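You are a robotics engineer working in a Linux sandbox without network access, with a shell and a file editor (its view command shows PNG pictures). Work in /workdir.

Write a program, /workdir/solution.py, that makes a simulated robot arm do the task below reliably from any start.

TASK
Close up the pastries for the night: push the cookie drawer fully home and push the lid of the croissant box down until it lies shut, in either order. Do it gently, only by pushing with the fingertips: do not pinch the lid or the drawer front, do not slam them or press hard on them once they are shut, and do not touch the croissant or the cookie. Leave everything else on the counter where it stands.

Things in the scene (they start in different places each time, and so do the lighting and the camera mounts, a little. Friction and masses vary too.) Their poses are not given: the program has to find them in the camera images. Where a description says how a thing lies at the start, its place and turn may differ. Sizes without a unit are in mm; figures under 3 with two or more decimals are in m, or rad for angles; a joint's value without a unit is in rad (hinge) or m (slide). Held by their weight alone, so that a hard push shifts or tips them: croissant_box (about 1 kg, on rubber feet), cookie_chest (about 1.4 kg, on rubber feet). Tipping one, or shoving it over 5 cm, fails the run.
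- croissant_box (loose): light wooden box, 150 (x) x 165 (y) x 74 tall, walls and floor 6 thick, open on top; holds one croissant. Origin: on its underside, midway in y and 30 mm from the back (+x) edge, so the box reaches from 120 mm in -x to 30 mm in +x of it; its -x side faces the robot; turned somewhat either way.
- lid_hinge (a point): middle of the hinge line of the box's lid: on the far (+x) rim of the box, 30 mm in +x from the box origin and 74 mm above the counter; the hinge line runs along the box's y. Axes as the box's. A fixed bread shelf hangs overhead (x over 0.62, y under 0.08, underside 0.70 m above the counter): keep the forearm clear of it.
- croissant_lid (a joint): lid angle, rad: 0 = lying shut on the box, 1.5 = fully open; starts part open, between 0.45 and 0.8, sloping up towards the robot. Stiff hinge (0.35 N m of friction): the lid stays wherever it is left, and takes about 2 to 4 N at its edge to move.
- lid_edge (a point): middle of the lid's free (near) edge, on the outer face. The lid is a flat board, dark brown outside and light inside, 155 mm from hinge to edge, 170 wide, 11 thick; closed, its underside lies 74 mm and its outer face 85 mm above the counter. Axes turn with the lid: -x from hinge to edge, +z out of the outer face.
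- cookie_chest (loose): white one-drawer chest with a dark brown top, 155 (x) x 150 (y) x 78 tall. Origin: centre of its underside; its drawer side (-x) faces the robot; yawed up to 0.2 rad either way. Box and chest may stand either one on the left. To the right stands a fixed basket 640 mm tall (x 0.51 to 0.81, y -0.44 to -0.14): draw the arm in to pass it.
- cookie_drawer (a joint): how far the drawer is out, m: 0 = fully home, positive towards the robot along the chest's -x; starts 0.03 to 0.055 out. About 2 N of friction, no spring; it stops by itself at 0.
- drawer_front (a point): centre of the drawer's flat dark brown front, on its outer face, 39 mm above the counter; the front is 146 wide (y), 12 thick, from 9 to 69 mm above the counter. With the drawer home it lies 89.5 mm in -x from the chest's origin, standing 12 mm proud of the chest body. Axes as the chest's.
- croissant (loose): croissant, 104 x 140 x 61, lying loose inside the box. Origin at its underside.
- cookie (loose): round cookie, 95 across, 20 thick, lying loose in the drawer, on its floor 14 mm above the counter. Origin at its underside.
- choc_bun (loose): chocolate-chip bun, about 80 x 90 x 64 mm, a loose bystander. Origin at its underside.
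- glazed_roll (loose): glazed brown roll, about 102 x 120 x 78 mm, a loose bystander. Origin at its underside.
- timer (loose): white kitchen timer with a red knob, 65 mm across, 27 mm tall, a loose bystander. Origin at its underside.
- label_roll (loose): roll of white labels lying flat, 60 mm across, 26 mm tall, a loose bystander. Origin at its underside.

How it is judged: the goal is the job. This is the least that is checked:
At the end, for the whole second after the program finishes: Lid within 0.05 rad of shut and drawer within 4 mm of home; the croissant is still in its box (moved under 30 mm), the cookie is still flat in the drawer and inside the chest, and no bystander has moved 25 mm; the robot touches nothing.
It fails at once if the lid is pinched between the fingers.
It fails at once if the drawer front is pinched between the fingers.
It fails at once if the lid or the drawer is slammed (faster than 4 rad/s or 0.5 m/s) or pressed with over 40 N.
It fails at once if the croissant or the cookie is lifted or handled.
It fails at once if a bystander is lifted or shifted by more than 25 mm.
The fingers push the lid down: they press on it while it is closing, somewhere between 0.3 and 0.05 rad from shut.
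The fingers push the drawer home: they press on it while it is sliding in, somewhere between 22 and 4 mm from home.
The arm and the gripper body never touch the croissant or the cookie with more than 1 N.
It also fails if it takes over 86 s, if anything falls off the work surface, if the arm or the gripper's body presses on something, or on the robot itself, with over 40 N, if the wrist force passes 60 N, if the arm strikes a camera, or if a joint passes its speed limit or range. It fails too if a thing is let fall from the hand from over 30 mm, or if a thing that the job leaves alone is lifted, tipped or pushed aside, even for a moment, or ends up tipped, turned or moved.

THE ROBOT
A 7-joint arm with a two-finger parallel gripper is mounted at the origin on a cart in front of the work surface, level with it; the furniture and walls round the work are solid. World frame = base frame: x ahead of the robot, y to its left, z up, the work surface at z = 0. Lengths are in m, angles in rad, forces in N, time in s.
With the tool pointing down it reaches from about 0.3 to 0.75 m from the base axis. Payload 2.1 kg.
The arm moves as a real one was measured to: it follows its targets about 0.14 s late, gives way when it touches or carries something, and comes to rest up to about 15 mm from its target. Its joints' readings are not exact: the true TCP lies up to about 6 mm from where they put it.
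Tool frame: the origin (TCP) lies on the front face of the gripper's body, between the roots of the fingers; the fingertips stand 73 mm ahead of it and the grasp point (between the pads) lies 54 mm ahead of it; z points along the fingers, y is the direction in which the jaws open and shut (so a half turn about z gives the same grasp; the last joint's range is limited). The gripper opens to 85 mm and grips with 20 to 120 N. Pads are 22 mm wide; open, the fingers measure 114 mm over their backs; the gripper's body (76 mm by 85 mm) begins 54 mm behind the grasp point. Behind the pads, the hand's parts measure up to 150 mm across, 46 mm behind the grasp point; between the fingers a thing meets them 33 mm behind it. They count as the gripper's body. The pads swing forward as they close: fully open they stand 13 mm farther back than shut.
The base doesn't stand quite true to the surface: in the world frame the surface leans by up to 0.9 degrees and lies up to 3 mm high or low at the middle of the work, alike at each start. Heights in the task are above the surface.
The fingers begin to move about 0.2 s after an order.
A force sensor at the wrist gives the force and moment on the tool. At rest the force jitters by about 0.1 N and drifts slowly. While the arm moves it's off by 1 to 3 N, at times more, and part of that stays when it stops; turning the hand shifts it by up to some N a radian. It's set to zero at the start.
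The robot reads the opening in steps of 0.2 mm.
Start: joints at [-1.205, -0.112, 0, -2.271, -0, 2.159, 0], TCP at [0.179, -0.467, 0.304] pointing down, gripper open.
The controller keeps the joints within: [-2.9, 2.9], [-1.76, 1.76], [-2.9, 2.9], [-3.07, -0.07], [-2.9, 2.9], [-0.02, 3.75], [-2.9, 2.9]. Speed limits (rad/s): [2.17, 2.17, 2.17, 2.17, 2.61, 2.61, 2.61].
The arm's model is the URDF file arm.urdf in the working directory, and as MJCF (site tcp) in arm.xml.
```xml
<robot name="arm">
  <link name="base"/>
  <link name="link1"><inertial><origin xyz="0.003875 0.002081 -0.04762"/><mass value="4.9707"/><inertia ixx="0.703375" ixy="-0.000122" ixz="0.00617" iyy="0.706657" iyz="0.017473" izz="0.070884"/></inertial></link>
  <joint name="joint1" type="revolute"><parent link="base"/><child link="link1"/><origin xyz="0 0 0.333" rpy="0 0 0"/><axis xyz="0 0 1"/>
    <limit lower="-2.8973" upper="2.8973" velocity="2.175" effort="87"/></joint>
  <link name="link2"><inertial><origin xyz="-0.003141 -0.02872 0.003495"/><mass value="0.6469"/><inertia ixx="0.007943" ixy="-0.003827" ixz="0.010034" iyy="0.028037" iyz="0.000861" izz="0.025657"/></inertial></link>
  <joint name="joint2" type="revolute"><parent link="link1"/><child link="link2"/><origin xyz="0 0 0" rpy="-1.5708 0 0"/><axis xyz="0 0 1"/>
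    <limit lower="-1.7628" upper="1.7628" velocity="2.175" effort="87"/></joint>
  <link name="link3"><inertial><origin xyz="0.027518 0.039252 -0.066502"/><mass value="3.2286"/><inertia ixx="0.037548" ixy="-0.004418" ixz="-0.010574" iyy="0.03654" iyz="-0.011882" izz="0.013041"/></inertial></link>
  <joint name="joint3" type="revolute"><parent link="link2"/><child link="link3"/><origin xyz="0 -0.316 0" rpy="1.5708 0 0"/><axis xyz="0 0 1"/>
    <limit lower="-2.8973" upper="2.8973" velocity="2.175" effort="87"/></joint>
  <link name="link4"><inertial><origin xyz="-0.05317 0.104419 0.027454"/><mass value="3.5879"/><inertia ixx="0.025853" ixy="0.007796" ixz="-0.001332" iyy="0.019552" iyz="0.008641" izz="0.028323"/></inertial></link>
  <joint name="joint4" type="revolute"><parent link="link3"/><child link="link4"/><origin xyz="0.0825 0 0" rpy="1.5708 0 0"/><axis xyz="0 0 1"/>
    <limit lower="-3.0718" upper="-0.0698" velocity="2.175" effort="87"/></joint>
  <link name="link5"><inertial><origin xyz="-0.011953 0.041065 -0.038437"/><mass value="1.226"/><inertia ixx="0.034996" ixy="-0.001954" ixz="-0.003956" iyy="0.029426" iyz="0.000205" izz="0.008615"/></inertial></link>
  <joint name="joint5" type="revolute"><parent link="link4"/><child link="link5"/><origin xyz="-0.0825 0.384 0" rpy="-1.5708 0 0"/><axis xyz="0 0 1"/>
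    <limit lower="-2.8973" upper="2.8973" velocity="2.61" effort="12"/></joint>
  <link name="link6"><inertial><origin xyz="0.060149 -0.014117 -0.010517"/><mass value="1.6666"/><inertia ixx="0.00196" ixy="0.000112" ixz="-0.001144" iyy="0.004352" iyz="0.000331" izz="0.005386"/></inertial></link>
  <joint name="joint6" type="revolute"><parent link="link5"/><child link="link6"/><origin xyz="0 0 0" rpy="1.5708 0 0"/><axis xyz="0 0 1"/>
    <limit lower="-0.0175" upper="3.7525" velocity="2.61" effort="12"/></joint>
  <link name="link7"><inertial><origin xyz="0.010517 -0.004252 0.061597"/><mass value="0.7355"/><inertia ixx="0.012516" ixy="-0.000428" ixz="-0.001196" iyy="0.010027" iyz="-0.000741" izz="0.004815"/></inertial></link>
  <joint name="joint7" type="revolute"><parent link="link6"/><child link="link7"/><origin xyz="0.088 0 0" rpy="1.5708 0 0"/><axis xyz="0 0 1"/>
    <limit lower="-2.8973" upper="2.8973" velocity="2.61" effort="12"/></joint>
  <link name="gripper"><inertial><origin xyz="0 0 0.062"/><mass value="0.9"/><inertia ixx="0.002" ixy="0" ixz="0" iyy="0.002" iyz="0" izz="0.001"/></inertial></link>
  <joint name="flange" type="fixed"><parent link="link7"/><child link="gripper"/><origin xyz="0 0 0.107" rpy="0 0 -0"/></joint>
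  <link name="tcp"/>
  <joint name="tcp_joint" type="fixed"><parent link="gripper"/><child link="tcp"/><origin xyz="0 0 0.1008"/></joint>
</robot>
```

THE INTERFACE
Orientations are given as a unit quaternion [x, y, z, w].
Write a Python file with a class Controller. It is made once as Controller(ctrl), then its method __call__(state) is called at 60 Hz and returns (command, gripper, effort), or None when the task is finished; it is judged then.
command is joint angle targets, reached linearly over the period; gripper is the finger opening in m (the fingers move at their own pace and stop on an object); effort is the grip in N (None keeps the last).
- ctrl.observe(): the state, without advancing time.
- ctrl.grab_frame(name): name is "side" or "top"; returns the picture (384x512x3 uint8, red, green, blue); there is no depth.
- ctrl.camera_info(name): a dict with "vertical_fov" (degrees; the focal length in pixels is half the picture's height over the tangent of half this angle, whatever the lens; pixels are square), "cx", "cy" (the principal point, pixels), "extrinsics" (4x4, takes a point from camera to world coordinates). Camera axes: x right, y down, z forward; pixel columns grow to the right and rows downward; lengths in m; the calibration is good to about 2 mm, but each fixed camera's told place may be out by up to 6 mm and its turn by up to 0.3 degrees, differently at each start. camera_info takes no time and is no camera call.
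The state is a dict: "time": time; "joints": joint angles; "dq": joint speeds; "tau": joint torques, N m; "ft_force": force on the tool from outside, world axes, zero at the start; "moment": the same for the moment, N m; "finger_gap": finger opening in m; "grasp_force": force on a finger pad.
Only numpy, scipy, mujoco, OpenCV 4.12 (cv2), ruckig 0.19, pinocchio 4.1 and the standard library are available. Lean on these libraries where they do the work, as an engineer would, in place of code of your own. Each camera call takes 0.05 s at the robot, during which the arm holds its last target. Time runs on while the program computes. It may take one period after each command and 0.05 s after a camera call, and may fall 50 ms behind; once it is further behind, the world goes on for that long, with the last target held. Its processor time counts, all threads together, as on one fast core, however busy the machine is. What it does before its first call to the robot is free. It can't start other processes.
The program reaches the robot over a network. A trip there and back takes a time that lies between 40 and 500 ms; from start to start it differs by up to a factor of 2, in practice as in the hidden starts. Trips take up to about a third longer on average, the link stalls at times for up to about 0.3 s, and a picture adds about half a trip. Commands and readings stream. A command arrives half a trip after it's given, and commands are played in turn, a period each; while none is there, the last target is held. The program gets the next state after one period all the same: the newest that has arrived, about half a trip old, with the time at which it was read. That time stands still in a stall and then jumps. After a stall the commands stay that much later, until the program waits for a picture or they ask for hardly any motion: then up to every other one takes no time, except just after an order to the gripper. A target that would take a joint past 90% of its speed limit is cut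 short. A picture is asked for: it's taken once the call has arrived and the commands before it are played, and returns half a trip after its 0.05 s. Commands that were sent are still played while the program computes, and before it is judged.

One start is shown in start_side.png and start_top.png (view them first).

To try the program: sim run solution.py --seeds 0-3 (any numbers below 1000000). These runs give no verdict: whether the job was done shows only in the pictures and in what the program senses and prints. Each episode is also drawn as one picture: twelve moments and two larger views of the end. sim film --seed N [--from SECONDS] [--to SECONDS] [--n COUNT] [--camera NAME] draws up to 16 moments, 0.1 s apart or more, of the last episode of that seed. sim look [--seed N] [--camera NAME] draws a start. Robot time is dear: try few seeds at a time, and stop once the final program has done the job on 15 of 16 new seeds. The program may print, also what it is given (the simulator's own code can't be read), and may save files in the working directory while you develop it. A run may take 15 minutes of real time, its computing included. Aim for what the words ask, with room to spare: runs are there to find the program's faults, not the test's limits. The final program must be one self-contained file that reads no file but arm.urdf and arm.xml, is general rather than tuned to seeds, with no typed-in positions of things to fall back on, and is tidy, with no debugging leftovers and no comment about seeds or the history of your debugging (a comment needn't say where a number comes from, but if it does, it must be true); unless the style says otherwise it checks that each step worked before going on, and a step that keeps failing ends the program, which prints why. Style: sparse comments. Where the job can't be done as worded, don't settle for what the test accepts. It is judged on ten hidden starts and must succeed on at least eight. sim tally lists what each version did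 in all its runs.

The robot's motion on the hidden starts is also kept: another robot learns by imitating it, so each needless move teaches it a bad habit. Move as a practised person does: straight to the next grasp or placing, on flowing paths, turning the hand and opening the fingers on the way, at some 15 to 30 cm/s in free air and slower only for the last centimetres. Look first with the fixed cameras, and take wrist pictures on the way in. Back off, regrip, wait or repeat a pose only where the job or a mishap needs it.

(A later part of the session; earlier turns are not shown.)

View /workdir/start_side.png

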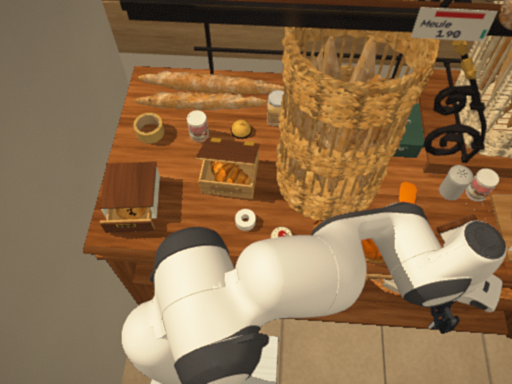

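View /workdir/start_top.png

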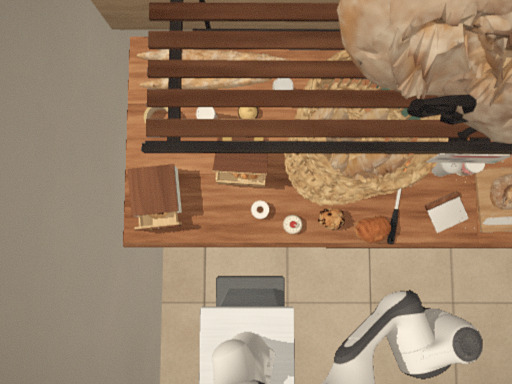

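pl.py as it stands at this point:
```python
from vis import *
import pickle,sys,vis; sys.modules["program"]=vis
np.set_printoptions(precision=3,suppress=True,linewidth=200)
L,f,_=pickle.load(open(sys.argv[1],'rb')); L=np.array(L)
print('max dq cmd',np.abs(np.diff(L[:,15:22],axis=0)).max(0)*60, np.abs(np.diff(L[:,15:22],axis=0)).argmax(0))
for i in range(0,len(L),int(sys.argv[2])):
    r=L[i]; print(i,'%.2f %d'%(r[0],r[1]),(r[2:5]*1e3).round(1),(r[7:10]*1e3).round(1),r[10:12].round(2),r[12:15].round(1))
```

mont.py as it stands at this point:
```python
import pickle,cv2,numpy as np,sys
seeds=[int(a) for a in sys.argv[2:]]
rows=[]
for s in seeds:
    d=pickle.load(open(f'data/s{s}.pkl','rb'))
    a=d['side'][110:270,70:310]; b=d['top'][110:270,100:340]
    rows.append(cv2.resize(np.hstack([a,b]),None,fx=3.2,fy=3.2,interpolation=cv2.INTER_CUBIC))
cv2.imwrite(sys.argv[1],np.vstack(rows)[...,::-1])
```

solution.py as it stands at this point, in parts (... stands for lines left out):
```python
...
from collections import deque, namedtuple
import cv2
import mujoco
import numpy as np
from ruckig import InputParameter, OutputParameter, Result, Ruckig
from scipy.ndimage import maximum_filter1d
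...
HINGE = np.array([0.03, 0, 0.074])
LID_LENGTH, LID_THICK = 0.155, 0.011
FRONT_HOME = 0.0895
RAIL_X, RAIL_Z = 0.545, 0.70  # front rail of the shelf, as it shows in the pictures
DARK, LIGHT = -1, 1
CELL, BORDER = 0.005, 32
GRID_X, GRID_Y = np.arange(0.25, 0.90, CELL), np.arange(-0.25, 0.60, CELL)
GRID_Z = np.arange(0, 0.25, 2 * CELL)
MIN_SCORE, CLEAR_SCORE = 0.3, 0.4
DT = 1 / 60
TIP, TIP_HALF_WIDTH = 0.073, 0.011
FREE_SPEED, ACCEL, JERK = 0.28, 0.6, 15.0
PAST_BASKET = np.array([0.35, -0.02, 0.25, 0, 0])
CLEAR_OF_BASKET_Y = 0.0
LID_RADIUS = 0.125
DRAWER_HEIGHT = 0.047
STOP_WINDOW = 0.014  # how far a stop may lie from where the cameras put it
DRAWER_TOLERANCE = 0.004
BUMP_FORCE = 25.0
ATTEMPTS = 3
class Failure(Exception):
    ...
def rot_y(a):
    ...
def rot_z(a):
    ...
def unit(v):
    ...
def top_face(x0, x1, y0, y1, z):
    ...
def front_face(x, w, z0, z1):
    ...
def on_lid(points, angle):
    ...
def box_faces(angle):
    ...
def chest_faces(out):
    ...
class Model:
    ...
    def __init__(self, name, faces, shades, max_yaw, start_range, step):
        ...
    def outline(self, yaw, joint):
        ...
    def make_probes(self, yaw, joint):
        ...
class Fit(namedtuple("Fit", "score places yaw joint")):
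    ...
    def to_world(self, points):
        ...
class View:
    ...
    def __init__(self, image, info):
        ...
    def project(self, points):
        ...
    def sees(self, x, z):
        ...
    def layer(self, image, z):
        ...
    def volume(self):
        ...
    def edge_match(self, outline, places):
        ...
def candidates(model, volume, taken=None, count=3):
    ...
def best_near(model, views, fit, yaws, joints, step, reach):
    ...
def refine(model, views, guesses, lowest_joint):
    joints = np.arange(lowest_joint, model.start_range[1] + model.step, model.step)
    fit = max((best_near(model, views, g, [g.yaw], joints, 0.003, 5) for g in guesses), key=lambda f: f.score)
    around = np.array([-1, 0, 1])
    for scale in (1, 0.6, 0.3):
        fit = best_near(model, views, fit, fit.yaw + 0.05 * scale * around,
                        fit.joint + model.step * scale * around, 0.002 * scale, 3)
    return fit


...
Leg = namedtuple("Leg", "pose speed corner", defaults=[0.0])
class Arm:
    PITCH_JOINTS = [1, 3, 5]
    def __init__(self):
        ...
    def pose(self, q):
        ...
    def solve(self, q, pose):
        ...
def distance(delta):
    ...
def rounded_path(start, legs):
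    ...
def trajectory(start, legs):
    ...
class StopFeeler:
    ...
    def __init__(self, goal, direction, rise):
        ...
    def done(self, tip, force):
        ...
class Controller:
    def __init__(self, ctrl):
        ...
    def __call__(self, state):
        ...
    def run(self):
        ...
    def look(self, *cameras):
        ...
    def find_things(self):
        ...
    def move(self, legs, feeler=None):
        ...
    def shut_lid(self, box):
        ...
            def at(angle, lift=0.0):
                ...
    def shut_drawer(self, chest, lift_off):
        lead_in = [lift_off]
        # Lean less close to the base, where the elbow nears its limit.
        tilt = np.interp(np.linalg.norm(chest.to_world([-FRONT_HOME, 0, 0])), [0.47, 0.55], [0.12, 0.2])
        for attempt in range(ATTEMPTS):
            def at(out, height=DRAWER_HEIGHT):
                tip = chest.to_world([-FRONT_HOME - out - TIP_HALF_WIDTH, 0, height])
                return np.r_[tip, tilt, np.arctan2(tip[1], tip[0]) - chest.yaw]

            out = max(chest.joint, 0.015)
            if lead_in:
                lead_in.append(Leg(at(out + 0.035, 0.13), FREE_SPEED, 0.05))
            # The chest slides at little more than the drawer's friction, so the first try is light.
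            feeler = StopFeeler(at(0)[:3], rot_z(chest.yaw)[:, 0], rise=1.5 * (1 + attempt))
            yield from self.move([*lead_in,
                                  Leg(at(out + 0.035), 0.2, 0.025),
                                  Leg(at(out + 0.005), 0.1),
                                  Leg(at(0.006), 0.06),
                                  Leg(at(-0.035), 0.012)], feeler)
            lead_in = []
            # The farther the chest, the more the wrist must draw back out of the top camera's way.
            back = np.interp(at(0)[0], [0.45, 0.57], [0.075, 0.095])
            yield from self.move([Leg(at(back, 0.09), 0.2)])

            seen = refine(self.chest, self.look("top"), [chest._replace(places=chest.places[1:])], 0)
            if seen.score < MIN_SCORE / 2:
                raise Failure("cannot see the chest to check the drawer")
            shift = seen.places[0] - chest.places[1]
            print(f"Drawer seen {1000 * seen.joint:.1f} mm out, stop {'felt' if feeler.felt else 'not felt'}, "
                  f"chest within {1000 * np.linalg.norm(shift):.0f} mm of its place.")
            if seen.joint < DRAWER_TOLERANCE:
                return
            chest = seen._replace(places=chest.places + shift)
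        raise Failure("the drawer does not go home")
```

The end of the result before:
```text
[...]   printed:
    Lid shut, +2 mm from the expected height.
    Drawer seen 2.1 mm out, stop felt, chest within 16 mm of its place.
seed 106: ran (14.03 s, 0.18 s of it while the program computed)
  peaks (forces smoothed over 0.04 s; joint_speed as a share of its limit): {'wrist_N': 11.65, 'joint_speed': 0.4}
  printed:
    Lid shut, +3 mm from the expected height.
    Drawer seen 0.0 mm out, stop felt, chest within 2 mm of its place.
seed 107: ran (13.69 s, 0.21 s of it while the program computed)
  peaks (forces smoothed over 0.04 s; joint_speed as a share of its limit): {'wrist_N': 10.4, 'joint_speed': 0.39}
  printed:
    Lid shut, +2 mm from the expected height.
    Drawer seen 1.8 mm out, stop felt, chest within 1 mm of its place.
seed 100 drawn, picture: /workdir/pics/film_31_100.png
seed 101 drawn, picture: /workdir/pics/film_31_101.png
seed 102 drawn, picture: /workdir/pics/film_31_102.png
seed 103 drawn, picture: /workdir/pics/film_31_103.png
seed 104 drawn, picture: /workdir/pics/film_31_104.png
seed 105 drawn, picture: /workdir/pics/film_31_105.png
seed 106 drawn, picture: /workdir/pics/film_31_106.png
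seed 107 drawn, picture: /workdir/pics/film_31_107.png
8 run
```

```bash
cd /workdir; cat solution.py wrap.py > dev.py; sim run dev.py --seeds 100,105 | tee o.txt; cat > ov.py <<'E'
import pickle,cv2,numpy as np, solution as S,sys
rows=[]
for n in sys.argv[1:]:
  L,F,I=pickle.load(open(f'data/run_{n}.pkl','rb'))
  R=[]
  for k,f,c in ((0,1,0),(1,1,1),(2,2,0)):
    im=cv2.resize(I[k][0],None,fx=6,fy=6,interpolation=cv2.INTER_CUBIC); v=S.View(*I[k]); f=F[f]; print(f)
    for q in S.chest_faces(f[3])@S.rot_z(f[2]).T+f[1][c]:
        cv2.polylines(im,[((v.project(q)*6+2.5)*16).astype(np.int32)],True,(0,255,255),1,cv2.LINE_AA,4)
    u,w=(v.project(F[1][1][0]+[-.02,0,.07])*6).astype(int)
    R.append(im[w-300:w+300,u-260:u+260])
  rows.append(np.hstack(R))
cv2.imwrite('pics/t.png',np.vstack(rows)[...,::-1])
E
N=$(grep -oE '^    [0-9]+_-?[0-9]+' o.txt); python ov.py $N; for n in $N; do python pl.py data/run_$n.pkl 8 | tail -n 28; done
```

View /workdir/pics/t.png

```text
seed 100: ran (14.11 s, 0.13 s of it while the program computed)
  peaks (forces smoothed over 0.04 s; joint_speed as a share of its limit): {'wrist_N': 11.47, 'joint_speed': 0.44}
  printed:
    Lid shut, +2 mm from the expected height.
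    Drawer seen 0.9 mm out, stop felt, chest within 13 mm of its place.
    610_-23 0.47 [ 0.611 -0.024] -0.07 0.501 | 0.51 [0.586 0.193] 0.17 0.050 | 0.42 [0.589 0.196] 0.17 0.001 shift [ 0.6 13.4]
seed 105: ran (13.49 s, 0.15 s of it while the program computed)
  peaks (forces smoothed over 0.04 s; joint_speed as a share of its limit): {'wrist_N': 9.75, 'joint_speed': 0.43}
  printed:
    Lid shut, +2 mm from the expected height.
    Drawer seen 2.1 mm out, stop felt, chest within 16 mm of its place.
    637_-1 0.55 [ 0.638 -0.002] -0.34 0.531 | 0.52 [0.595 0.229] 0.01 0.041 | 0.43 [0.602 0.246] 0.01 0.002 shift [ 3.  15.6]
seed 100 drawn, picture: /workdir/pics/film_33_100.png
seed 105 drawn, picture: /workdir/pics/film_33_105.png
2 run
(np.float64(0.5071225038194769), array([[0.5838, 0.203 , 0.    ],
       [0.5888, 0.1826, 0.    ]]), np.float64(0.16500000000000004), np.float64(0.05010000000000002))
(np.float64(0.5071225038194769), array([[0.5838, 0.203 , 0.    ],
       [0.5888, 0.1826, 0.    ]]), np.float64(0.16500000000000004), np.float64(0.05010000000000002))
(np.float64(0.4162440538541369), array([[0.5894, 0.196 , 0.    ]]), np.float64(0.16500000000000004), np.float64(0.0009))
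(np.float64(0.5209216652145418), array([[0.5904, 0.2286, 0.    ],
       [0.5988, 0.2302, 0.    ]]), np.float64(0.015), np.float64(0.041100000000000005))
(np.float64(0.5209216652145418), array([[0.5904, 0.2286, 0.    ],
       [0.5988, 0.2302, 0.    ]]), np.float64(0.015), np.float64(0.041100000000000005))
(np.float64(0.4256413425756365), array([[0.6018, 0.2458, 0.    ]]), np.float64(0.015), np.float64(0.0021000000000000003))
472 8.58 2 [460.7 171.9  47. ] [426.9 166.7  49. ] [0.18 0.2 ] [ 0.9  1.3 -0.2]
480 8.73 2 [468.5 173.2  47. ] [436.8 169.3  49.3] [0.19 0.2 ] [ 0.8  0.7 -0.1]
488 8.86 2 [476.3 174.5  47. ] [442.2 170.3  49. ] [0.19 0.2 ] [-1.8  0.1  1.4]
496 8.99 2 [480.4 175.2  47. ] [448.  171.3  49.1] [0.18 0.2 ] [-1.3  0.6  1.4]
504 9.12 2 [481.6 175.4  47. ] [455.  172.6  49.2] [0.18 0.2 ] [-2.9  0.2  0.6]
512 9.27 2 [483.  175.6  47. ] [463.1 174.   49.3] [0.18 0.2 ] [-1.4  0.2  1.1]
520 9.38 2 [484.6 175.9  47. ] [468.7 175.   49.3] [0.18 0.2 ] [-1.1  0.6  1.6]
528 9.53 2 [486.1 176.1  47. ] [473.5 175.9  49.2] [0.18 0.2 ] [-1.2  0.3  1.7]
536 9.68 2 [487.7 176.4  47. ] [475.2 176.2  49.1] [0.18 0.2 ] [-1.5 -0.   1.9]
544 9.80 2 [489.3 176.6  47. ] [476.2 176.4  49.1] [0.18 0.2 ] [-1.5  0.5  1.9]
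552 9.93 2 [490.9 176.9  47. ] [477.4 176.6  49.1] [0.18 0.2 ] [-1.6  0.5  2.1]
560 10.05 2 [492.4 177.2  47. ] [478.7 176.8  49.2] [0.18 0.2 ] [-1.8  0.3  2.2]
568 10.21 2 [494.  177.4  47. ] [480.6 177.2  49.2] [0.18 0.2 ] [-1.7  0.5  1.5]
576 10.32 2 [495.6 177.7  47. ] [482.  177.4  49.2] [0.18 0.2 ] [-1.7  0.6  1.8]
584 10.46 2 [497.2 178.   47. ] [483.6 177.7  49.2] [0.18 0.2 ] [-1.7  0.2  2.2]
592 10.60 2 [498.7 178.2  47. ] [485.3 178.   49.2] [0.18 0.2 ] [-1.5  0.2  2.5]
600 10.73 2 [500.3 178.5  47. ] [486.9 178.3  49.3] [0.18 0.2 ] [-1.9  0.4  2.5]
608 10.86 2 [501.9 178.7  47. ] [488.4 178.5  49.3] [0.18 0.2 ] [-1.4  0.4  1.9]
616 11.00 2 [503.5 179.   47. ] [490.  178.8  49.3] [0.18 0.19] [-1.4  0.5  2.2]
624 11.13 2 [505.1 179.3  47. ] [491.6 179.1  49.3] [0.18 0.19] [-3.3  0.4  3.5]
632 11.26 2 [506.6 179.5  47. ] [491.6 179.   49.3] [0.18 0.19] [-2.9  0.7  2.6]
640 11.39 3 [506.1 179.4  47.5] [491.6 179.1  49.3] [0.18 0.19] [-3.6  0.1  3.3]
648 11.52 3 [496.7 177.9  51.5] [491.7 179.1  49.3] [0.18 0.19] [-4.5  0.1  3.7]
656 11.64 3 [477.6 174.7  59.7] [491.7 179.1  49.4] [0.17 0.19] [-5.4 -0.2  4.2]
664 11.80 3 [453.4 170.7  70.1] [491.6 179.1  49.4] [0.17 0.19] [-4.6 -0.   3.7]
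672 11.93 3 [429.8 166.7  80.2] [491.2 178.9  49.1] [0.17 0.19] [1.3 1.1 0.5]
680 12.07 3 [413.7 164.1  87.2] [485.2 176.7  48.9] [0.17 0.19] [ 2.   1.8 -0. ]
688 12.20 3 [407.2 163.   89.9] [469.5 172.1  53.9] [0.16 0.19] [ 1.   0.9 -0.1]
424 7.87 2 [418.  226.8  68.1] [430.5 216.1 116.1] [0.17 0.43] [-0.   1.1  0.8]
432 8.00 2 [419.3 226.8  56.8] [421.3 222.5 106.1] [0.19 0.45] [-0.6 -0.2  0.9]
440 8.09 2 [427.  226.9  48.6] [417.3 224.   95.7] [0.19 0.46] [-1.3 -1.  -0.5]
448 8.26 2 [438.8 227.1  47. ] [415.  223.5  74.7] [0.19 0.46] [-2.2 -0.1 -2.1]
456 8.40 2 [447.8 227.2  47. ] [414.6 223.   59.4] [0.19 0.46] [-2.1 -0.8 -0.3]
464 8.53 2 [455.7 227.3  47. ] [417.3 222.8  50.5] [0.19 0.46] [-2.3 -0.9 -1.1]
472 8.63 2 [463.7 227.4  47. ] [424.7 223.9  47.8] [0.19 0.46] [-2.  -0.2 -0. ]
480 8.78 2 [471.6 227.6  47. ] [438.3 226.2  48.4] [0.2  0.46] [-1.5 -1.4  0.9]
488 8.91 2 [479.5 227.7  47. ] [447.1 227.1  48.8] [0.21 0.46] [-2.9  0.   1.3]
496 9.06 2 [485.6 227.8  47. ] [453.8 227.3  48.9] [0.2  0.46] [-3.3 -0.9  0.6]
504 9.20 2 [487.4 227.8  47. ] [460.4 227.5  49. ] [0.2  0.45] [-4.  -1.5  0.6]
512 9.32 2 [489.  227.8  47. ] [467.4 227.6  49.1] [0.2  0.45] [-3.6 -0.8  0.9]
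520 9.47 2 [490.6 227.8  47. ] [475.  227.8  49.1] [0.2  0.44] [-2.5 -0.1  1.2]
528 9.57 2 [492.1 227.9  47. ] [478.8 227.9  49.1] [0.2  0.44] [-3.4 -0.9  1.7]
536 9.71 2 [493.7 227.9  47. ] [481.1 228.   49.1] [0.2  0.44] [-3.4 -0.9  1.9]
544 9.86 2 [495.3 227.9  47. ] [482.3 228.   49.2] [0.2  0.44] [-3.8 -0.9  1.7]
552 9.99 2 [496.9 227.9  47. ] [483.4 228.   49.2] [0.2  0.44] [-3.7 -1.   1.6]
560 10.12 2 [498.5 228.   47. ] [484.9 228.1  49.2] [0.2  0.43] [-3.9 -0.8  1.5]
568 10.26 2 [500.1 228.   47. ] [486.5 228.1  49.2] [0.2  0.43] [-3.7 -0.9  1.6]
576 10.38 2 [501.7 228.   47. ] [488.  228.1  49.2] [0.2  0.43] [-3.9 -1.1  1.5]
584 10.53 2 [503.3 228.   47. ] [489.9 228.2  49.3] [0.2  0.43] [-3.8 -0.8  2.5]
592 10.67 3 [502.8 228.   47.5] [490.  228.1  49.3] [0.2  0.43] [-5.6 -0.7  2.4]
600 10.78 3 [493.4 227.9  51.9] [490.  228.2  49.3] [0.2  0.43] [-5.9 -0.9  2.7]
608 10.93 3 [474.4 227.6  60.7] [490.  228.2  49.3] [0.2  0.43] [-6.7 -1.   3.1]
616 11.05 3 [450.5 227.2  71.9] [490.  228.2  49.3] [0.2  0.43] [-6.2 -0.8  2.8]
624 11.12 3 [428.5 226.9  82.2] [490.  228.1  49.3] [0.2  0.43] [-5.8 -0.6  2.8]
632 11.12 3 [415.4 226.7  88.3] [490.  228.1  49.3] [0.2  0.43] [-5.8 -0.6  2.8]
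640 11.46 3 [411.8 226.7  90. ] [473.9 227.5  54. ] [0.19 0.43] [-2.2 -0.3 -0.3]
```

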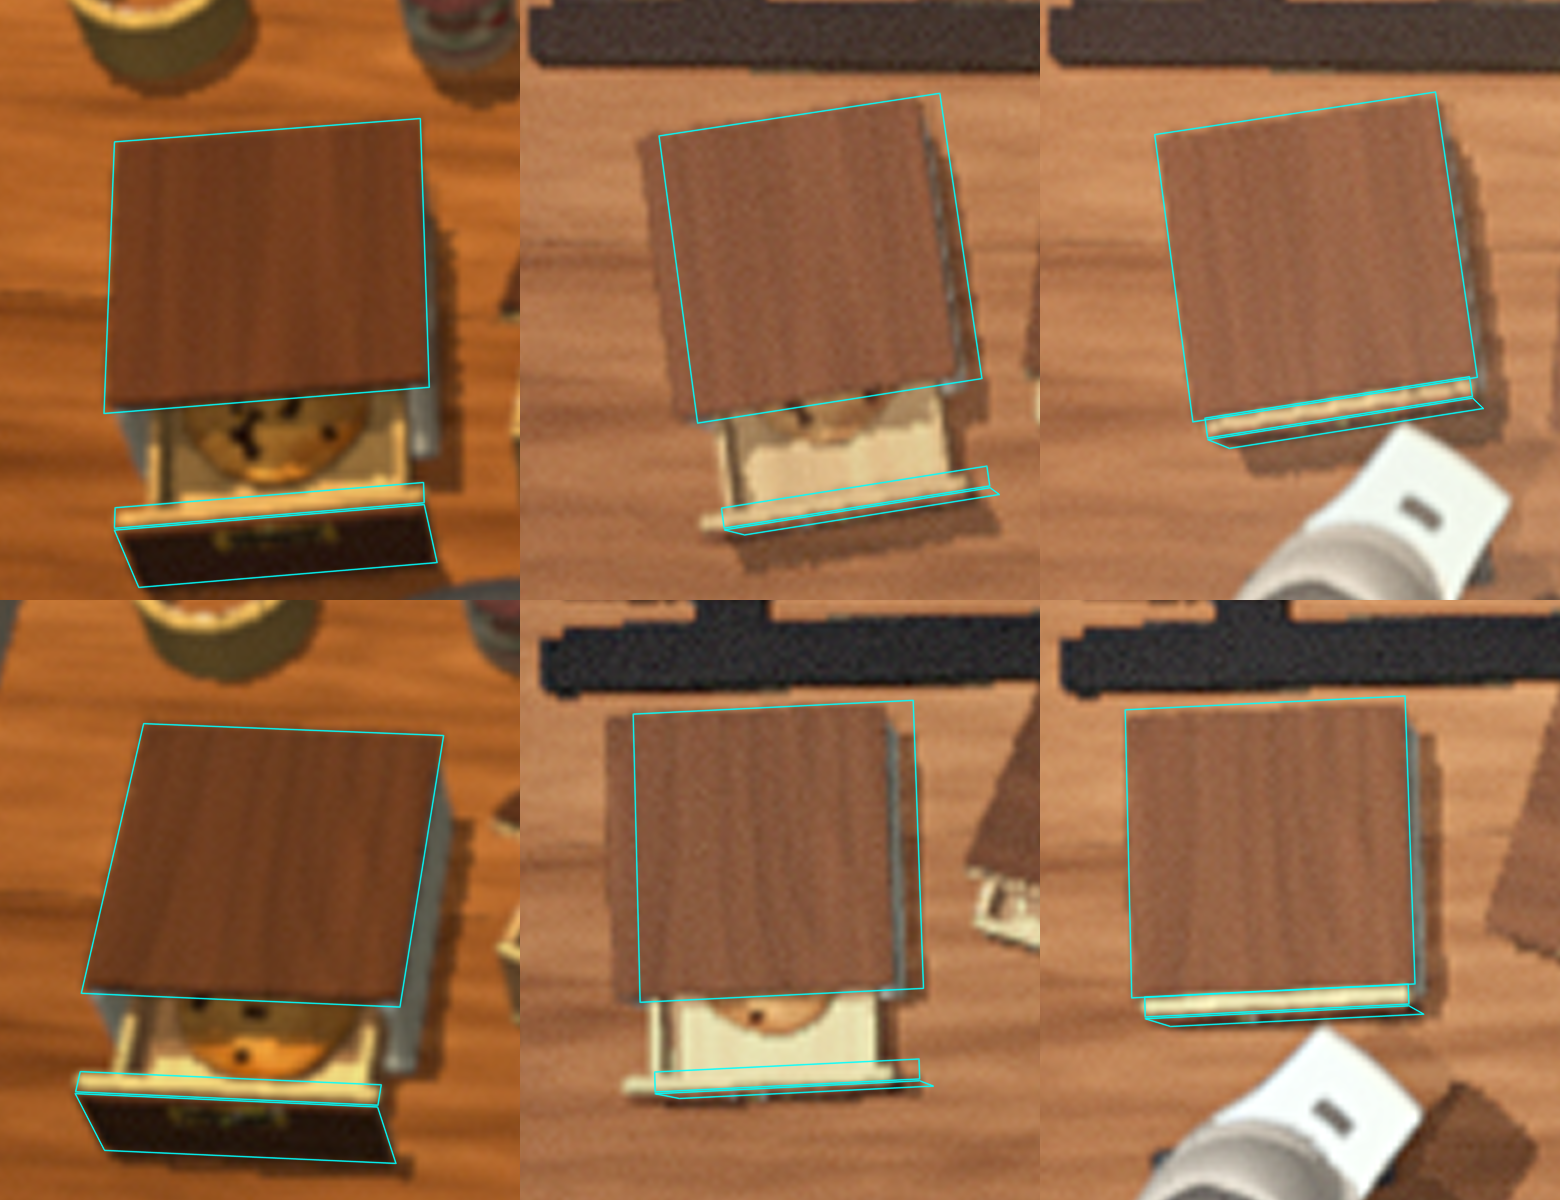

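```bash
cd /workdir; cp solution.py prev.py; python - <<'E'
v=open('solution.py').read()
v=v.replace("""    for scale in (1, 0.6, 0.3):
        fit = best_near(model, views, fit, fit.yaw + 0.05 * scale * around,
                        fit.joint + model.step * scale * around, 0.002 * scale, 3)
""","""    for scale, reach in ((1, 9), (0.6, 3), (0.3, 3)):
        fit = best_near(model, views, fit, fit.yaw + 0.05 * scale * around,
                        fit.joint + model.step * scale * around, 0.002 * scale, reach)
""")
open('solution.py','w').write(v)
E
cat > t4.py <<'E'
import solution,prev,pickle,numpy as np,time
np.set_printoptions(precision=0,suppress=True)
D=[]
for s in range(14):
    d=pickle.load(open(f'data/s{s}.pkl','rb')); D.append({n:(d[n],d[n+'_info']) for n in('side','top')})
for n in ('610_-23','637_-1'):
    I=pickle.load(open(f'data/run_{n}.pkl','rb'))[2]; D.append({'side':I[0],'top':I[1]})
class C:
    def grab_frame(_,n): return d[n][0]
    def camera_info(_,n): return d[n][1]
cs=[m.Controller(C()) for m in(prev,solution)]
for k,d in enumerate(D):
    o=''
    for c in cs:
        t=time.process_time();b,ch=c.find_things()
        o+=' | %.2f %.2f %.3f %s %s %.2fs'%(b.score,ch.score,ch.joint,(np.diff(b.places,axis=0)*1e3)[0,:2],(np.diff(ch.places,axis=0)*1e3)[0,:2],time.process_time()-t)
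    print(k,o)
E
OPENBLAS_NUM_THREADS=1 python t4.py
```

```text
0  | 0.59 0.61 0.048 [11. -2.] [13. -1.] 0.72s | 0.59 0.61 0.048 [11. -2.] [13. -1.] 0.92s
1  | 0.67 0.57 0.046 [-4. 12.] [-3. 13.] 0.70s | 0.67 0.57 0.046 [-4. 12.] [-3. 13.] 0.94s
2  | 0.66 0.52 0.044 [-1. -7.] [-2. -7.] 0.71s | 0.66 0.52 0.044 [-1. -7.] [-2. -7.] 0.90s
3  | 0.64 0.49 0.050 [-1. -2.] [-3. -2.] 0.74s | 0.64 0.49 0.050 [-1. -2.] [-3. -2.] 0.90s
4  | 0.62 0.47 0.051 [-0.  0.] [1. 1.] 0.82s | 0.62 0.47 0.051 [-0.  0.] [1. 1.] 0.97s
5  | 0.69 0.51 0.043 [-1. -4.] [ 0. -1.] 0.60s | 0.69 0.51 0.043 [-1. -4.] [ 0. -1.] 0.75s
6  | 0.50 0.50 0.030 [-6. -6.] [-5. -7.] 0.68s | 0.50 0.50 0.030 [-6. -6.] [-6. -7.] 0.87s
7  | 0.58 0.50 0.034 [ 3. -4.] [ 5. -4.] 0.74s | 0.58 0.50 0.034 [ 3. -4.] [ 5. -4.] 0.90s
8  | 0.63 0.49 0.035 [1. 6.] [2. 7.] 0.72s | 0.63 0.49 0.035 [1. 6.] [2. 7.] 0.95s
9  | 0.56 0.51 0.039 [15. -4.] [14. -5.] 0.72s | 0.56 0.51 0.039 [15. -4.] [14. -5.] 0.95s
10  | 0.58 0.54 0.050 [ 2. -7.] [ 2. -6.] 0.67s | 0.58 0.54 0.050 [ 2. -7.] [ 2. -6.] 0.94s
11  | 0.57 0.55 0.037 [-15.  -6.] [-13.  -7.] 0.73s | 0.57 0.55 0.037 [-15.  -6.] [-13.  -7.] 0.94s
12  | 0.65 0.57 0.027 [7. 0.] [ 5. -1.] 0.74s | 0.65 0.57 0.027 [7. 0.] [ 5. -1.] 0.91s
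13  | 0.55 0.46 0.047 [8. 2.] [10.  3.] 0.75s | 0.55 0.46 0.047 [8. 2.] [10.  3.] 0.96s
14  | 0.47 0.51 0.050 [ 1. -9.] [  5. -20.] 0.83s | 0.47 0.51 0.050 [ 1. -9.] [  5. -20.] 0.88s
15  | 0.55 0.52 0.041 [ 7. 15.] [8. 2.] 0.64s | 0.55 0.54 0.041 [ 7. 15.] [ 8. 17.] 0.90s
```

```bash
cd /workdir; sed -i 's/chest within {1000 \* np.linalg.norm(shift):.0f} mm of its place\./chest seen {1000 * np.linalg.norm(shift):.0f} mm from where it was found./' solution.py; sed -n '275,$p' solution.py; awk 'length>120' solution.py; sim run solution.py --seeds 200-207 | grep -v drawn
```

```text
    while result == Result.Working:
        here = now.current_position[0]
        ahead = slice(min(np.searchsorted(s, here), len(s) - 1), None)
        room = (s[ahead] - here - 0.001 - 0.06 * now.current_velocity[0]).clip(0)
        now.max_velocity = [np.sqrt(speeds[ahead] ** 2 + 1.4 * ACCEL * room).min()]
        result = otg.update(now, out)
        out.pass_to_input(now)
        yield np.array([np.interp(out.new_position[0], s, column) for column in poses.T])


class StopFeeler:
    """Feels for a hard stop near `goal`: a rise in force over that of the last centimetre's sliding."""

    def __init__(self, goal, direction, rise):
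        self.goal, self.direction, self.rise = goal, np.asarray(direction), rise
        self.travel, self.force = [], []
        self.felt = False

    def done(self, tip, force):
        here = (tip - self.goal) @ self.direction
        if np.linalg.norm(tip - self.goal - here * self.direction) > 0.03:
            return False
        self.travel.append(here)
        self.force.append(-force @ self.direction)
        behind = here - np.array(self.travel)
        sliding = np.array(self.force)[(behind > 0.0015) & (behind < 0.012)]
        if here > -STOP_WINDOW and len(sliding):
            self.felt = min(self.force[-3:]) > np.median(sliding) + self.rise
        return self.felt or here > STOP_WINDOW


class Controller:
    def __init__(self, ctrl):
        self.ctrl = ctrl
        self.arm = Arm()
        self.box = Model("croissant box", box_faces, (DARK, LIGHT, LIGHT, LIGHT, LIGHT), 0.9, (0.45, 0.8), 0.03)
        self.chest = Model("cookie chest", chest_faces, (DARK, LIGHT, DARK), 0.2, (0.03, 0.055), 0.003)
        self.state = self.q = self.pose = self.start = None
        self.trail = deque(maxlen=60)
        self.job = self.run()

    def __call__(self, state):
        self.state = state
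        try:
            self.pose = next(self.job)
        except StopIteration:
            return None
        except Failure as failure:
            print("Stopped:", failure)
            return None
        self.q = self.arm.solve(self.q, self.pose)
        self.trail.append(self.pose)
        return self.q, 0.0, 20.0

    def run(self):
        self.q = np.array(self.state["joints"])
        self.pose = self.start = self.arm.pose(self.q)
        box, chest = self.find_things()
        lift_off = yield from self.shut_lid(box)
        yield from self.shut_drawer(chest, lift_off)

    def look(self, *cameras):
        return [View(self.ctrl.grab_frame(name), self.ctrl.camera_info(name)) for name in cameras]

    def find_things(self):
        for _ in range(ATTEMPTS):
            views = self.look("side", "top")
            volume = sum(view.volume() for view in views)
            box = refine(self.box, views, candidates(self.box, volume), self.box.start_range[0])
            guesses = candidates(self.chest, volume, taken=box.to_world([-0.045, 0, 0]))
            chest = refine(self.chest, views, guesses, self.chest.start_range[0])
            missing = [m.name for m, fit in ((self.box, box), (self.chest, chest)) if fit.score < MIN_SCORE]
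            if not missing:
                return box, chest
        raise Failure(f"cannot find the {' or the '.join(missing)} in the pictures")

    def move(self, legs, feeler=None):
        for pose in trajectory(self.pose, legs):
            read_at = self.state["time"]
            yield pose
            if self.state["time"] == read_at:
                continue
            force = np.asarray(self.state["ft_force"])
            if np.linalg.norm(force) > BUMP_FORCE:
                yield from trajectory(self.pose, [Leg(self.trail[0], 0.1)])
                raise Failure("the hand ran into something")
            if feeler and feeler.done(self.arm.pose(self.state["joints"])[:3], force):
                return

    def shut_lid(self, box):
        """Returns the leg that lifts the fingertips off the shut lid."""
        for _ in range(ATTEMPTS):
            # Near the basket, press left of the lid's middle.
            middle = box.to_world(on_lid([-LID_RADIUS, 0, LID_THICK], 0))
            offset = np.clip((CLEAR_OF_BASKET_Y - middle[1]) / np.cos(box.yaw), 0, 0.05)

            def at(angle, lift=0.0):
                touch = on_lid([-LID_RADIUS, offset, LID_THICK], angle)
                return np.r_[box.to_world(touch + [TIP_HALF_WIDTH, 0, lift]), 0, 0]

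            angle = max(box.joint, 0.15)
            above = at(angle, 0.065)
            feeler = StopFeeler(at(0)[:3], [0, 0, -1], rise=3.5)
            yield from self.move([Leg(PAST_BASKET, FREE_SPEED, 0.15),
                                  Leg(above, FREE_SPEED, 0.04),
                                  Leg(at(angle, 0.008), 0.12, 0.01),
                                  *(Leg(at(a), 0.08, 0.01) for a in np.linspace(angle, 0.07, 6)[1:]),
                                  Leg(at(0, -0.04), 0.02)], feeler)
            if feeler.felt:
                print(f"Lid shut, {-1000 * feeler.travel[-1]:+.0f} mm from the expected height.")
                return Leg(at(0, 0.055), 0.2, 0.035)

            print("The lid did not come to its stop; looking again.")
            yield from self.move([Leg(above, 0.2, 0.03), Leg(PAST_BASKET, FREE_SPEED, 0.15),
                                  Leg(self.start, FREE_SPEED)])
            seen = refine(self.box, self.look("side", "top"), [box], 0)
            if seen.score > CLEAR_SCORE:  # a nearly shut lid hides the light strips and fits badly
                box = seen
        raise Failure("the lid does not shut")

    def shut_drawer(self, chest, lift_off):
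        lead_in = [lift_off]
        # Lean less close to the base, where the elbow nears its limit.
        tilt = np.interp(np.linalg.norm(chest.to_world([-FRONT_HOME, 0, 0])), [0.47, 0.55], [0.12, 0.2])
        for attempt in range(ATTEMPTS):
            def at(out, height=DRAWER_HEIGHT):
                tip = chest.to_world([-FRONT_HOME - out - TIP_HALF_WIDTH, 0, height])
                return np.r_[tip, tilt, np.arctan2(tip[1], tip[0]) - chest.yaw]

            out = max(chest.joint, 0.015)
            if lead_in:
                lead_in.append(Leg(at(out + 0.035, 0.13), FREE_SPEED, 0.05))
            # The chest slides at little more than the drawer's friction, so the first try is light.
            feeler = StopFeeler(at(0)[:3], rot_z(chest.yaw)[:, 0], rise=1.5 * (1 + attempt))
            yield from self.move([*lead_in,
                                  Leg(at(out + 0.035), 0.2, 0.025),
                                  Leg(at(out + 0.005), 0.1),
                                  Leg(at(0.006), 0.06),
                                  Leg(at(-0.035), 0.012)], feeler)
            lead_in = []
            # The farther the chest, the more the wrist must draw back out of the top camera's way.
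            back = np.interp(at(0)[0], [0.45, 0.57], [0.075, 0.095])
            yield from self.move([Leg(at(back, 0.09), 0.2)])

            seen = refine(self.chest, self.look("top"), [chest._replace(places=chest.places[1:])], 0)
            if seen.score < MIN_SCORE / 2:
                raise Failure("cannot see the chest to check the drawer")
            shift = seen.places[0] - chest.places[1]
            print(f"Drawer seen {1000 * seen.joint:.1f} mm out, stop {'felt' if feeler.felt else 'not felt'}, "
                  f"chest seen {1000 * np.linalg.norm(shift):.0f} mm from where it was found.")
            if seen.joint < DRAWER_TOLERANCE:
                return
            chest = seen._replace(places=chest.places + shift)
        raise Failure("the drawer does not go home")
seed 200: ran (13.17 s, 0.28 s of it while the program computed)
  peaks (forces smoothed over 0.04 s; joint_speed as a share of its limit): {'wrist_N': 12.57, 'joint_speed': 0.38}
  printed:
    Lid shut, +1 mm from the expected height.
    Drawer seen 2.1 mm out, stop felt, chest seen 2 mm from where it was found.
seed 201: ran (14.93 s, 0.12 s of it while the program computed)
  peaks (forces smoothed over 0.04 s; joint_speed as a share of its limit): {'wrist_N': 14.74, 'joint_speed': 0.42}
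  printed:
    Lid shut, +2 mm from the expected height.
    Drawer seen 0.9 mm out, stop felt, chest seen 1 mm from where it was found.
seed 202: ran (14.04 s, 0.17 s of it while the program computed)
  peaks (forces smoothed over 0.04 s; joint_speed as a share of its limit): {'wrist_N': 9.64, 'joint_speed': 0.4}
  printed:
    Lid shut, +2 mm from the expected height.
    Drawer seen 0.9 mm out, stop felt, chest seen 2 mm from where it was found.
seed 203: ran (14.4 s, 0.24 s of it while the program computed)
  peaks (forces smoothed over 0.04 s; joint_speed as a share of its limit): {'wrist_N': 16.35, 'joint_speed': 0.38}
  printed:
    Lid shut, +1 mm from the expected height.
    Drawer seen 3.0 mm out, stop felt, chest seen 2 mm from where it was found.
seed 204: ran (14.52 s, 0.23 s of it while the program computed)
  peaks (forces smoothed over 0.04 s; joint_speed as a share of its limit): {'wrist_N': 13.25, 'joint_speed': 0.38}
  printed:
    Lid shut, +1 mm from the expected height.
    Drawer seen 2.1 mm out, stop felt, chest seen 1 mm from where it was found.
seed 205: ran (14.36 s, 0.26 s of it while the program computed)
  peaks (forces smoothed over 0.04 s; joint_speed as a share of its limit): {'wrist_N': 13.86, 'joint_speed': 0.39}
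  printed:
    Lid shut, +1 mm from the expected height.
    Drawer seen -0.9 mm out, stop felt, chest seen 1 mm from where it was found.
seed 206: ran (15.29 s, 0.29 s of it while the program computed)
  peaks (forces smoothed over 0.04 s; joint_speed as a share of its limit): {'wrist_N': 11.27, 'joint_speed': 0.39}
  printed:
    Lid shut, +2 mm from the expected height.
    Drawer seen 2.1 mm out, stop felt, chest seen 4 mm from where it was found.
seed 207: ran (14.42 s, 0.29 s of it while the program computed)
  peaks (forces smoothed over 0.04 s; joint_speed as a share of its limit): {'wrist_N': 8.05, 'joint_speed': 0.43}
  printed:
    Lid shut, +3 mm from the expected height.
    Drawer seen 2.1 mm out, stop felt, chest seen 4 mm from where it was found.
8 run
```

```bash
cd /workdir; sim run solution.py --seeds 208-215 | grep -v drawn; python - <<'E'
import cv2,glob,numpy as np
T=[]
for s in range(200,216):
    im=cv2.imread(sorted(glob.glob(f'pics/film_*_{s}.png'))[-1])
    a=cv2.resize(im[55:165,45:265],(400,200),interpolation=cv2.INTER_CUBIC); b=im[675+110:675+310,600+90:600+490]; c=im[675+140:675+340,110:460]
    t=np.hstack([a[:,:330],c]); cv2.putText(t,str(s),(4,16),0,.6,(0,255,255),2); T.append(t)
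cv2.imwrite('pics/t.png',np.vstack([np.hstack(T[i:i+2]) for i in range(0,16,2)]))
E
sim tally
```

View /workdir/pics/t.png

```text
seed 208: ran (14.27 s, 0.22 s of it while the program computed)
  peaks (forces smoothed over 0.04 s; joint_speed as a share of its limit): {'wrist_N': 11.89, 'joint_speed': 0.38}
  printed:
    Lid shut, +2 mm from the expected height.
    Drawer seen 2.1 mm out, stop felt, chest seen 3 mm from where it was found.
seed 209: ran (15.2 s, 0.31 s of it while the program computed)
  peaks (forces smoothed over 0.04 s; joint_speed as a share of its limit): {'wrist_N': 16.28, 'joint_speed': 0.38}
  printed:
    Lid shut, +2 mm from the expected height.
    Drawer seen 1.2 mm out, stop felt, chest seen 3 mm from where it was found.
seed 210: ran (13.54 s, 0.2 s of it while the program computed)
  peaks (forces smoothed over 0.04 s; joint_speed as a share of its limit): {'wrist_N': 8.04, 'joint_speed': 0.38}
  printed:
    Lid shut, +2 mm from the expected height.
    Drawer seen 0.9 mm out, stop felt, chest seen 2 mm from where it was found.
seed 211: ran (15.07 s, 0.17 s of it while the program computed)
  peaks (forces smoothed over 0.04 s; joint_speed as a share of its limit): {'wrist_N': 11.7, 'joint_speed': 0.41}
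  printed:
    Lid shut, +2 mm from the expected height.
    Drawer seen 2.1 mm out, stop felt, chest seen 2 mm from where it was found.
seed 212: ran (14.64 s, 0.26 s of it while the program computed)
  peaks (forces smoothed over 0.04 s; joint_speed as a share of its limit): {'wrist_N': 9.78, 'joint_speed': 0.38}
  printed:
    Lid shut, +2 mm from the expected height.
    Drawer seen 0.0 mm out, stop felt, chest seen 3 mm from where it was found.
seed 213: ran (15.39 s, 0.24 s of it while the program computed)
  peaks (forces smoothed over 0.04 s; joint_speed as a share of its limit): {'wrist_N': 11.19, 'joint_speed': 0.38}
  printed:
    Lid shut, +2 mm from the expected height.
    Drawer seen 2.1 mm out, stop felt, chest seen 4 mm from where it was found.
seed 214: ran (14.57 s, 0.31 s of it while the program computed)
  peaks (forces smoothed over 0.04 s; joint_speed as a share of its limit): {'wrist_N': 14.71, 'joint_speed': 0.39}
  printed:
    Lid shut, +1 mm from the expected height.
    Drawer seen 3.0 mm out, stop felt, chest seen 1 mm from where it was found.
seed 215: ran (14.04 s, 0.17 s of it while the program computed)
  peaks (forces smoothed over 0.04 s; joint_speed as a share of its limit): {'wrist_N': 13.72, 'joint_speed': 0.38}
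  printed:
    Lid shut, +1 mm from the expected height.
    Drawer seen 2.1 mm out, stop felt, chest seen 3 mm from where it was found.
8 run
version 1, cap.py: 2 runs, on seeds 0-1; peak wrist force 0 N, highest fall 0 mm, largest shift of a thing to be left alone 1 mm
version 2, cap.py: 12 runs, on seeds 2-13; peak wrist force 0 N, highest fall 0 mm, largest shift of a thing to be left alone 1 mm
version 3, e1.py: 2 runs, on seeds 1-2; peak wrist force 16 N, highest fall 0 mm, largest shift of a thing to be left alone 1 mm
version 4, dev.py: 3 runs, on seeds 1,8,11; peak wrist force 12 N, highest fall 0 mm, largest shift of a thing to be left alone 1 mm
version 5, dev_inj.py: 2 runs, on seeds 5,10; peak wrist force 13 N, highest fall 0 mm, largest shift of a thing to be left alone 1 mm
version 6, dev_inj.py: 2 runs, on seeds 4,9; peak wrist force 11 N, highest fall 0 mm, largest shift of a thing to be left alone 1 mm
version 7, solution.py: 8 runs, on seeds 100-107; peak wrist force 12 N, highest fall 0 mm, largest shift of a thing to be left alone 1 mm
version 8, dev.py: 2 runs, on seeds 100,105; peak wrist force 12 N, highest fall 0 mm, largest shift of a thing to be left alone 0 mm
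version 9, solution.py as it stands: 16 runs, on seeds 200-215; peak wrist force 16 N, highest fall 0 mm, largest shift of a thing to be left alone 1 mm
```

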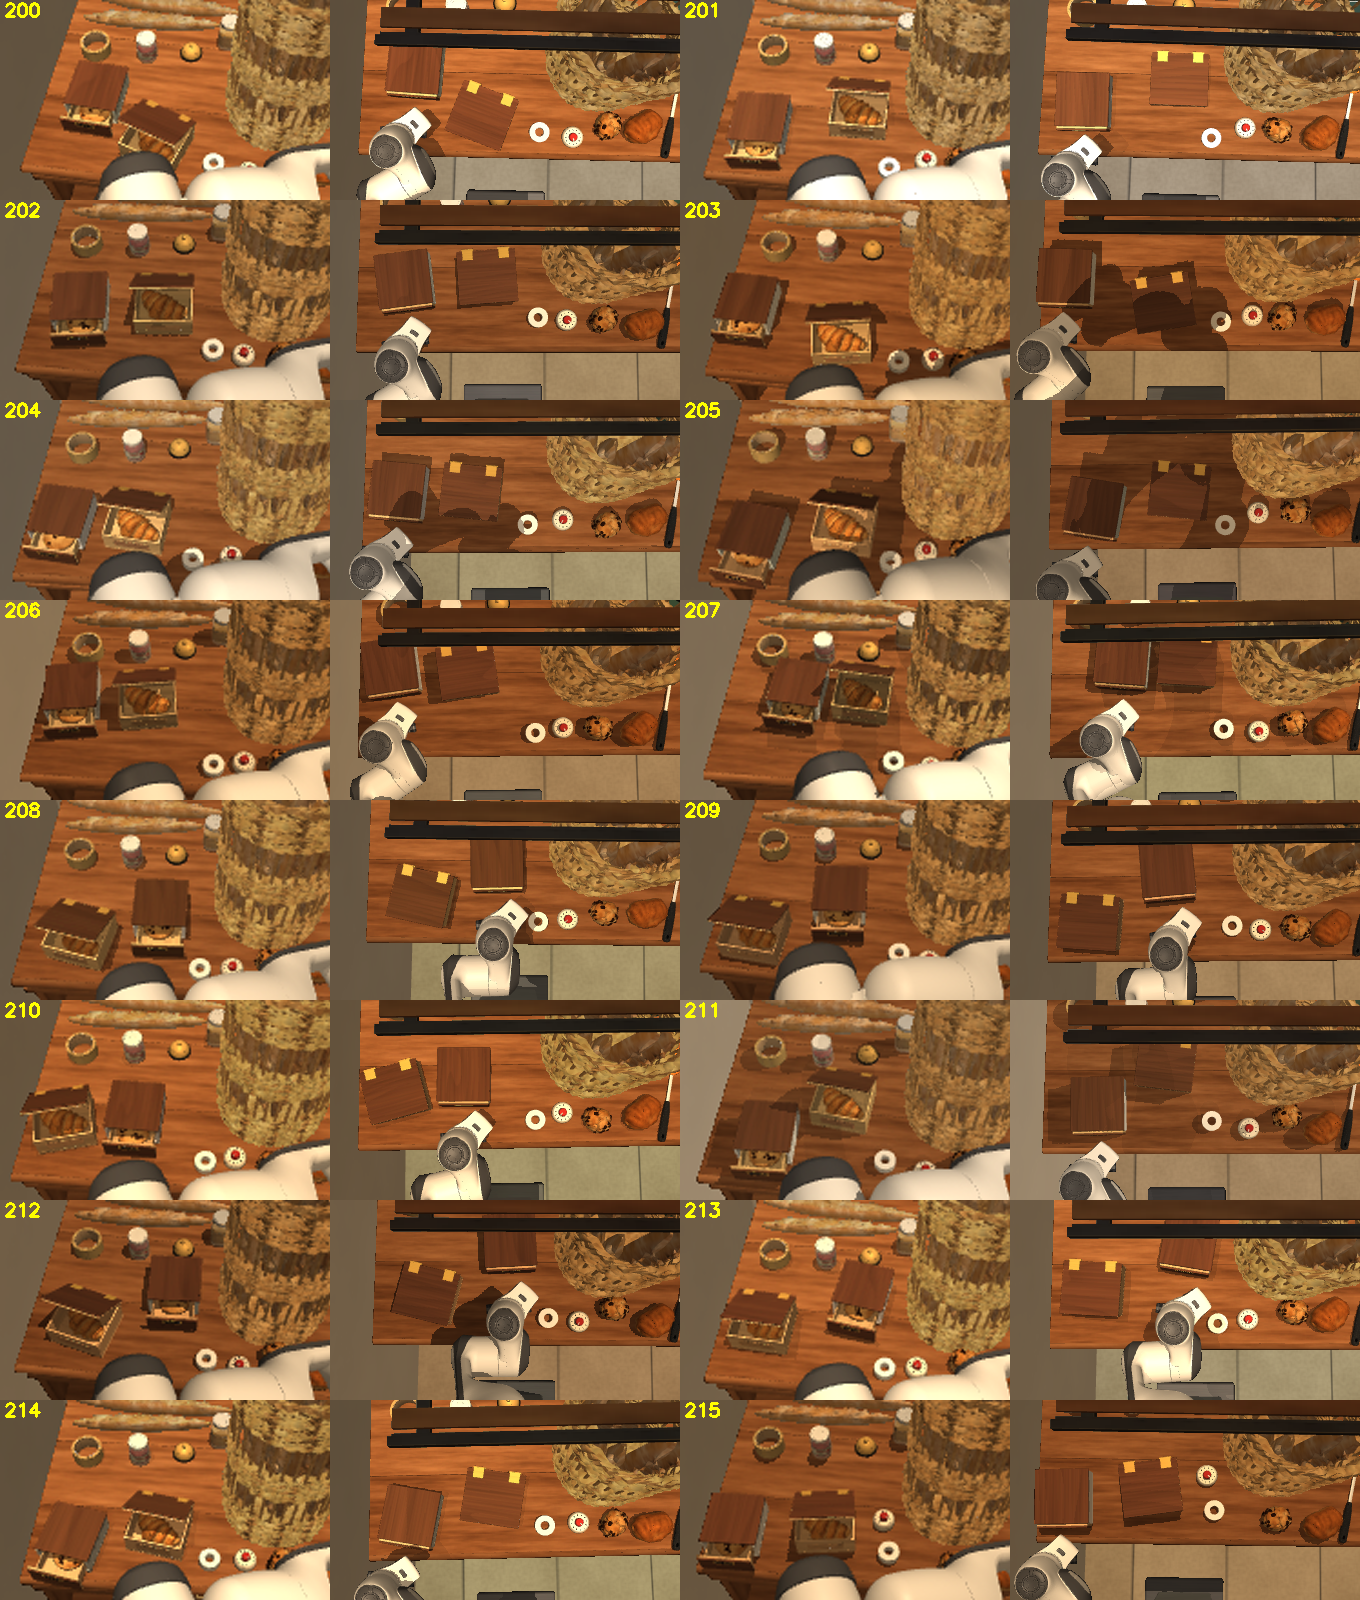

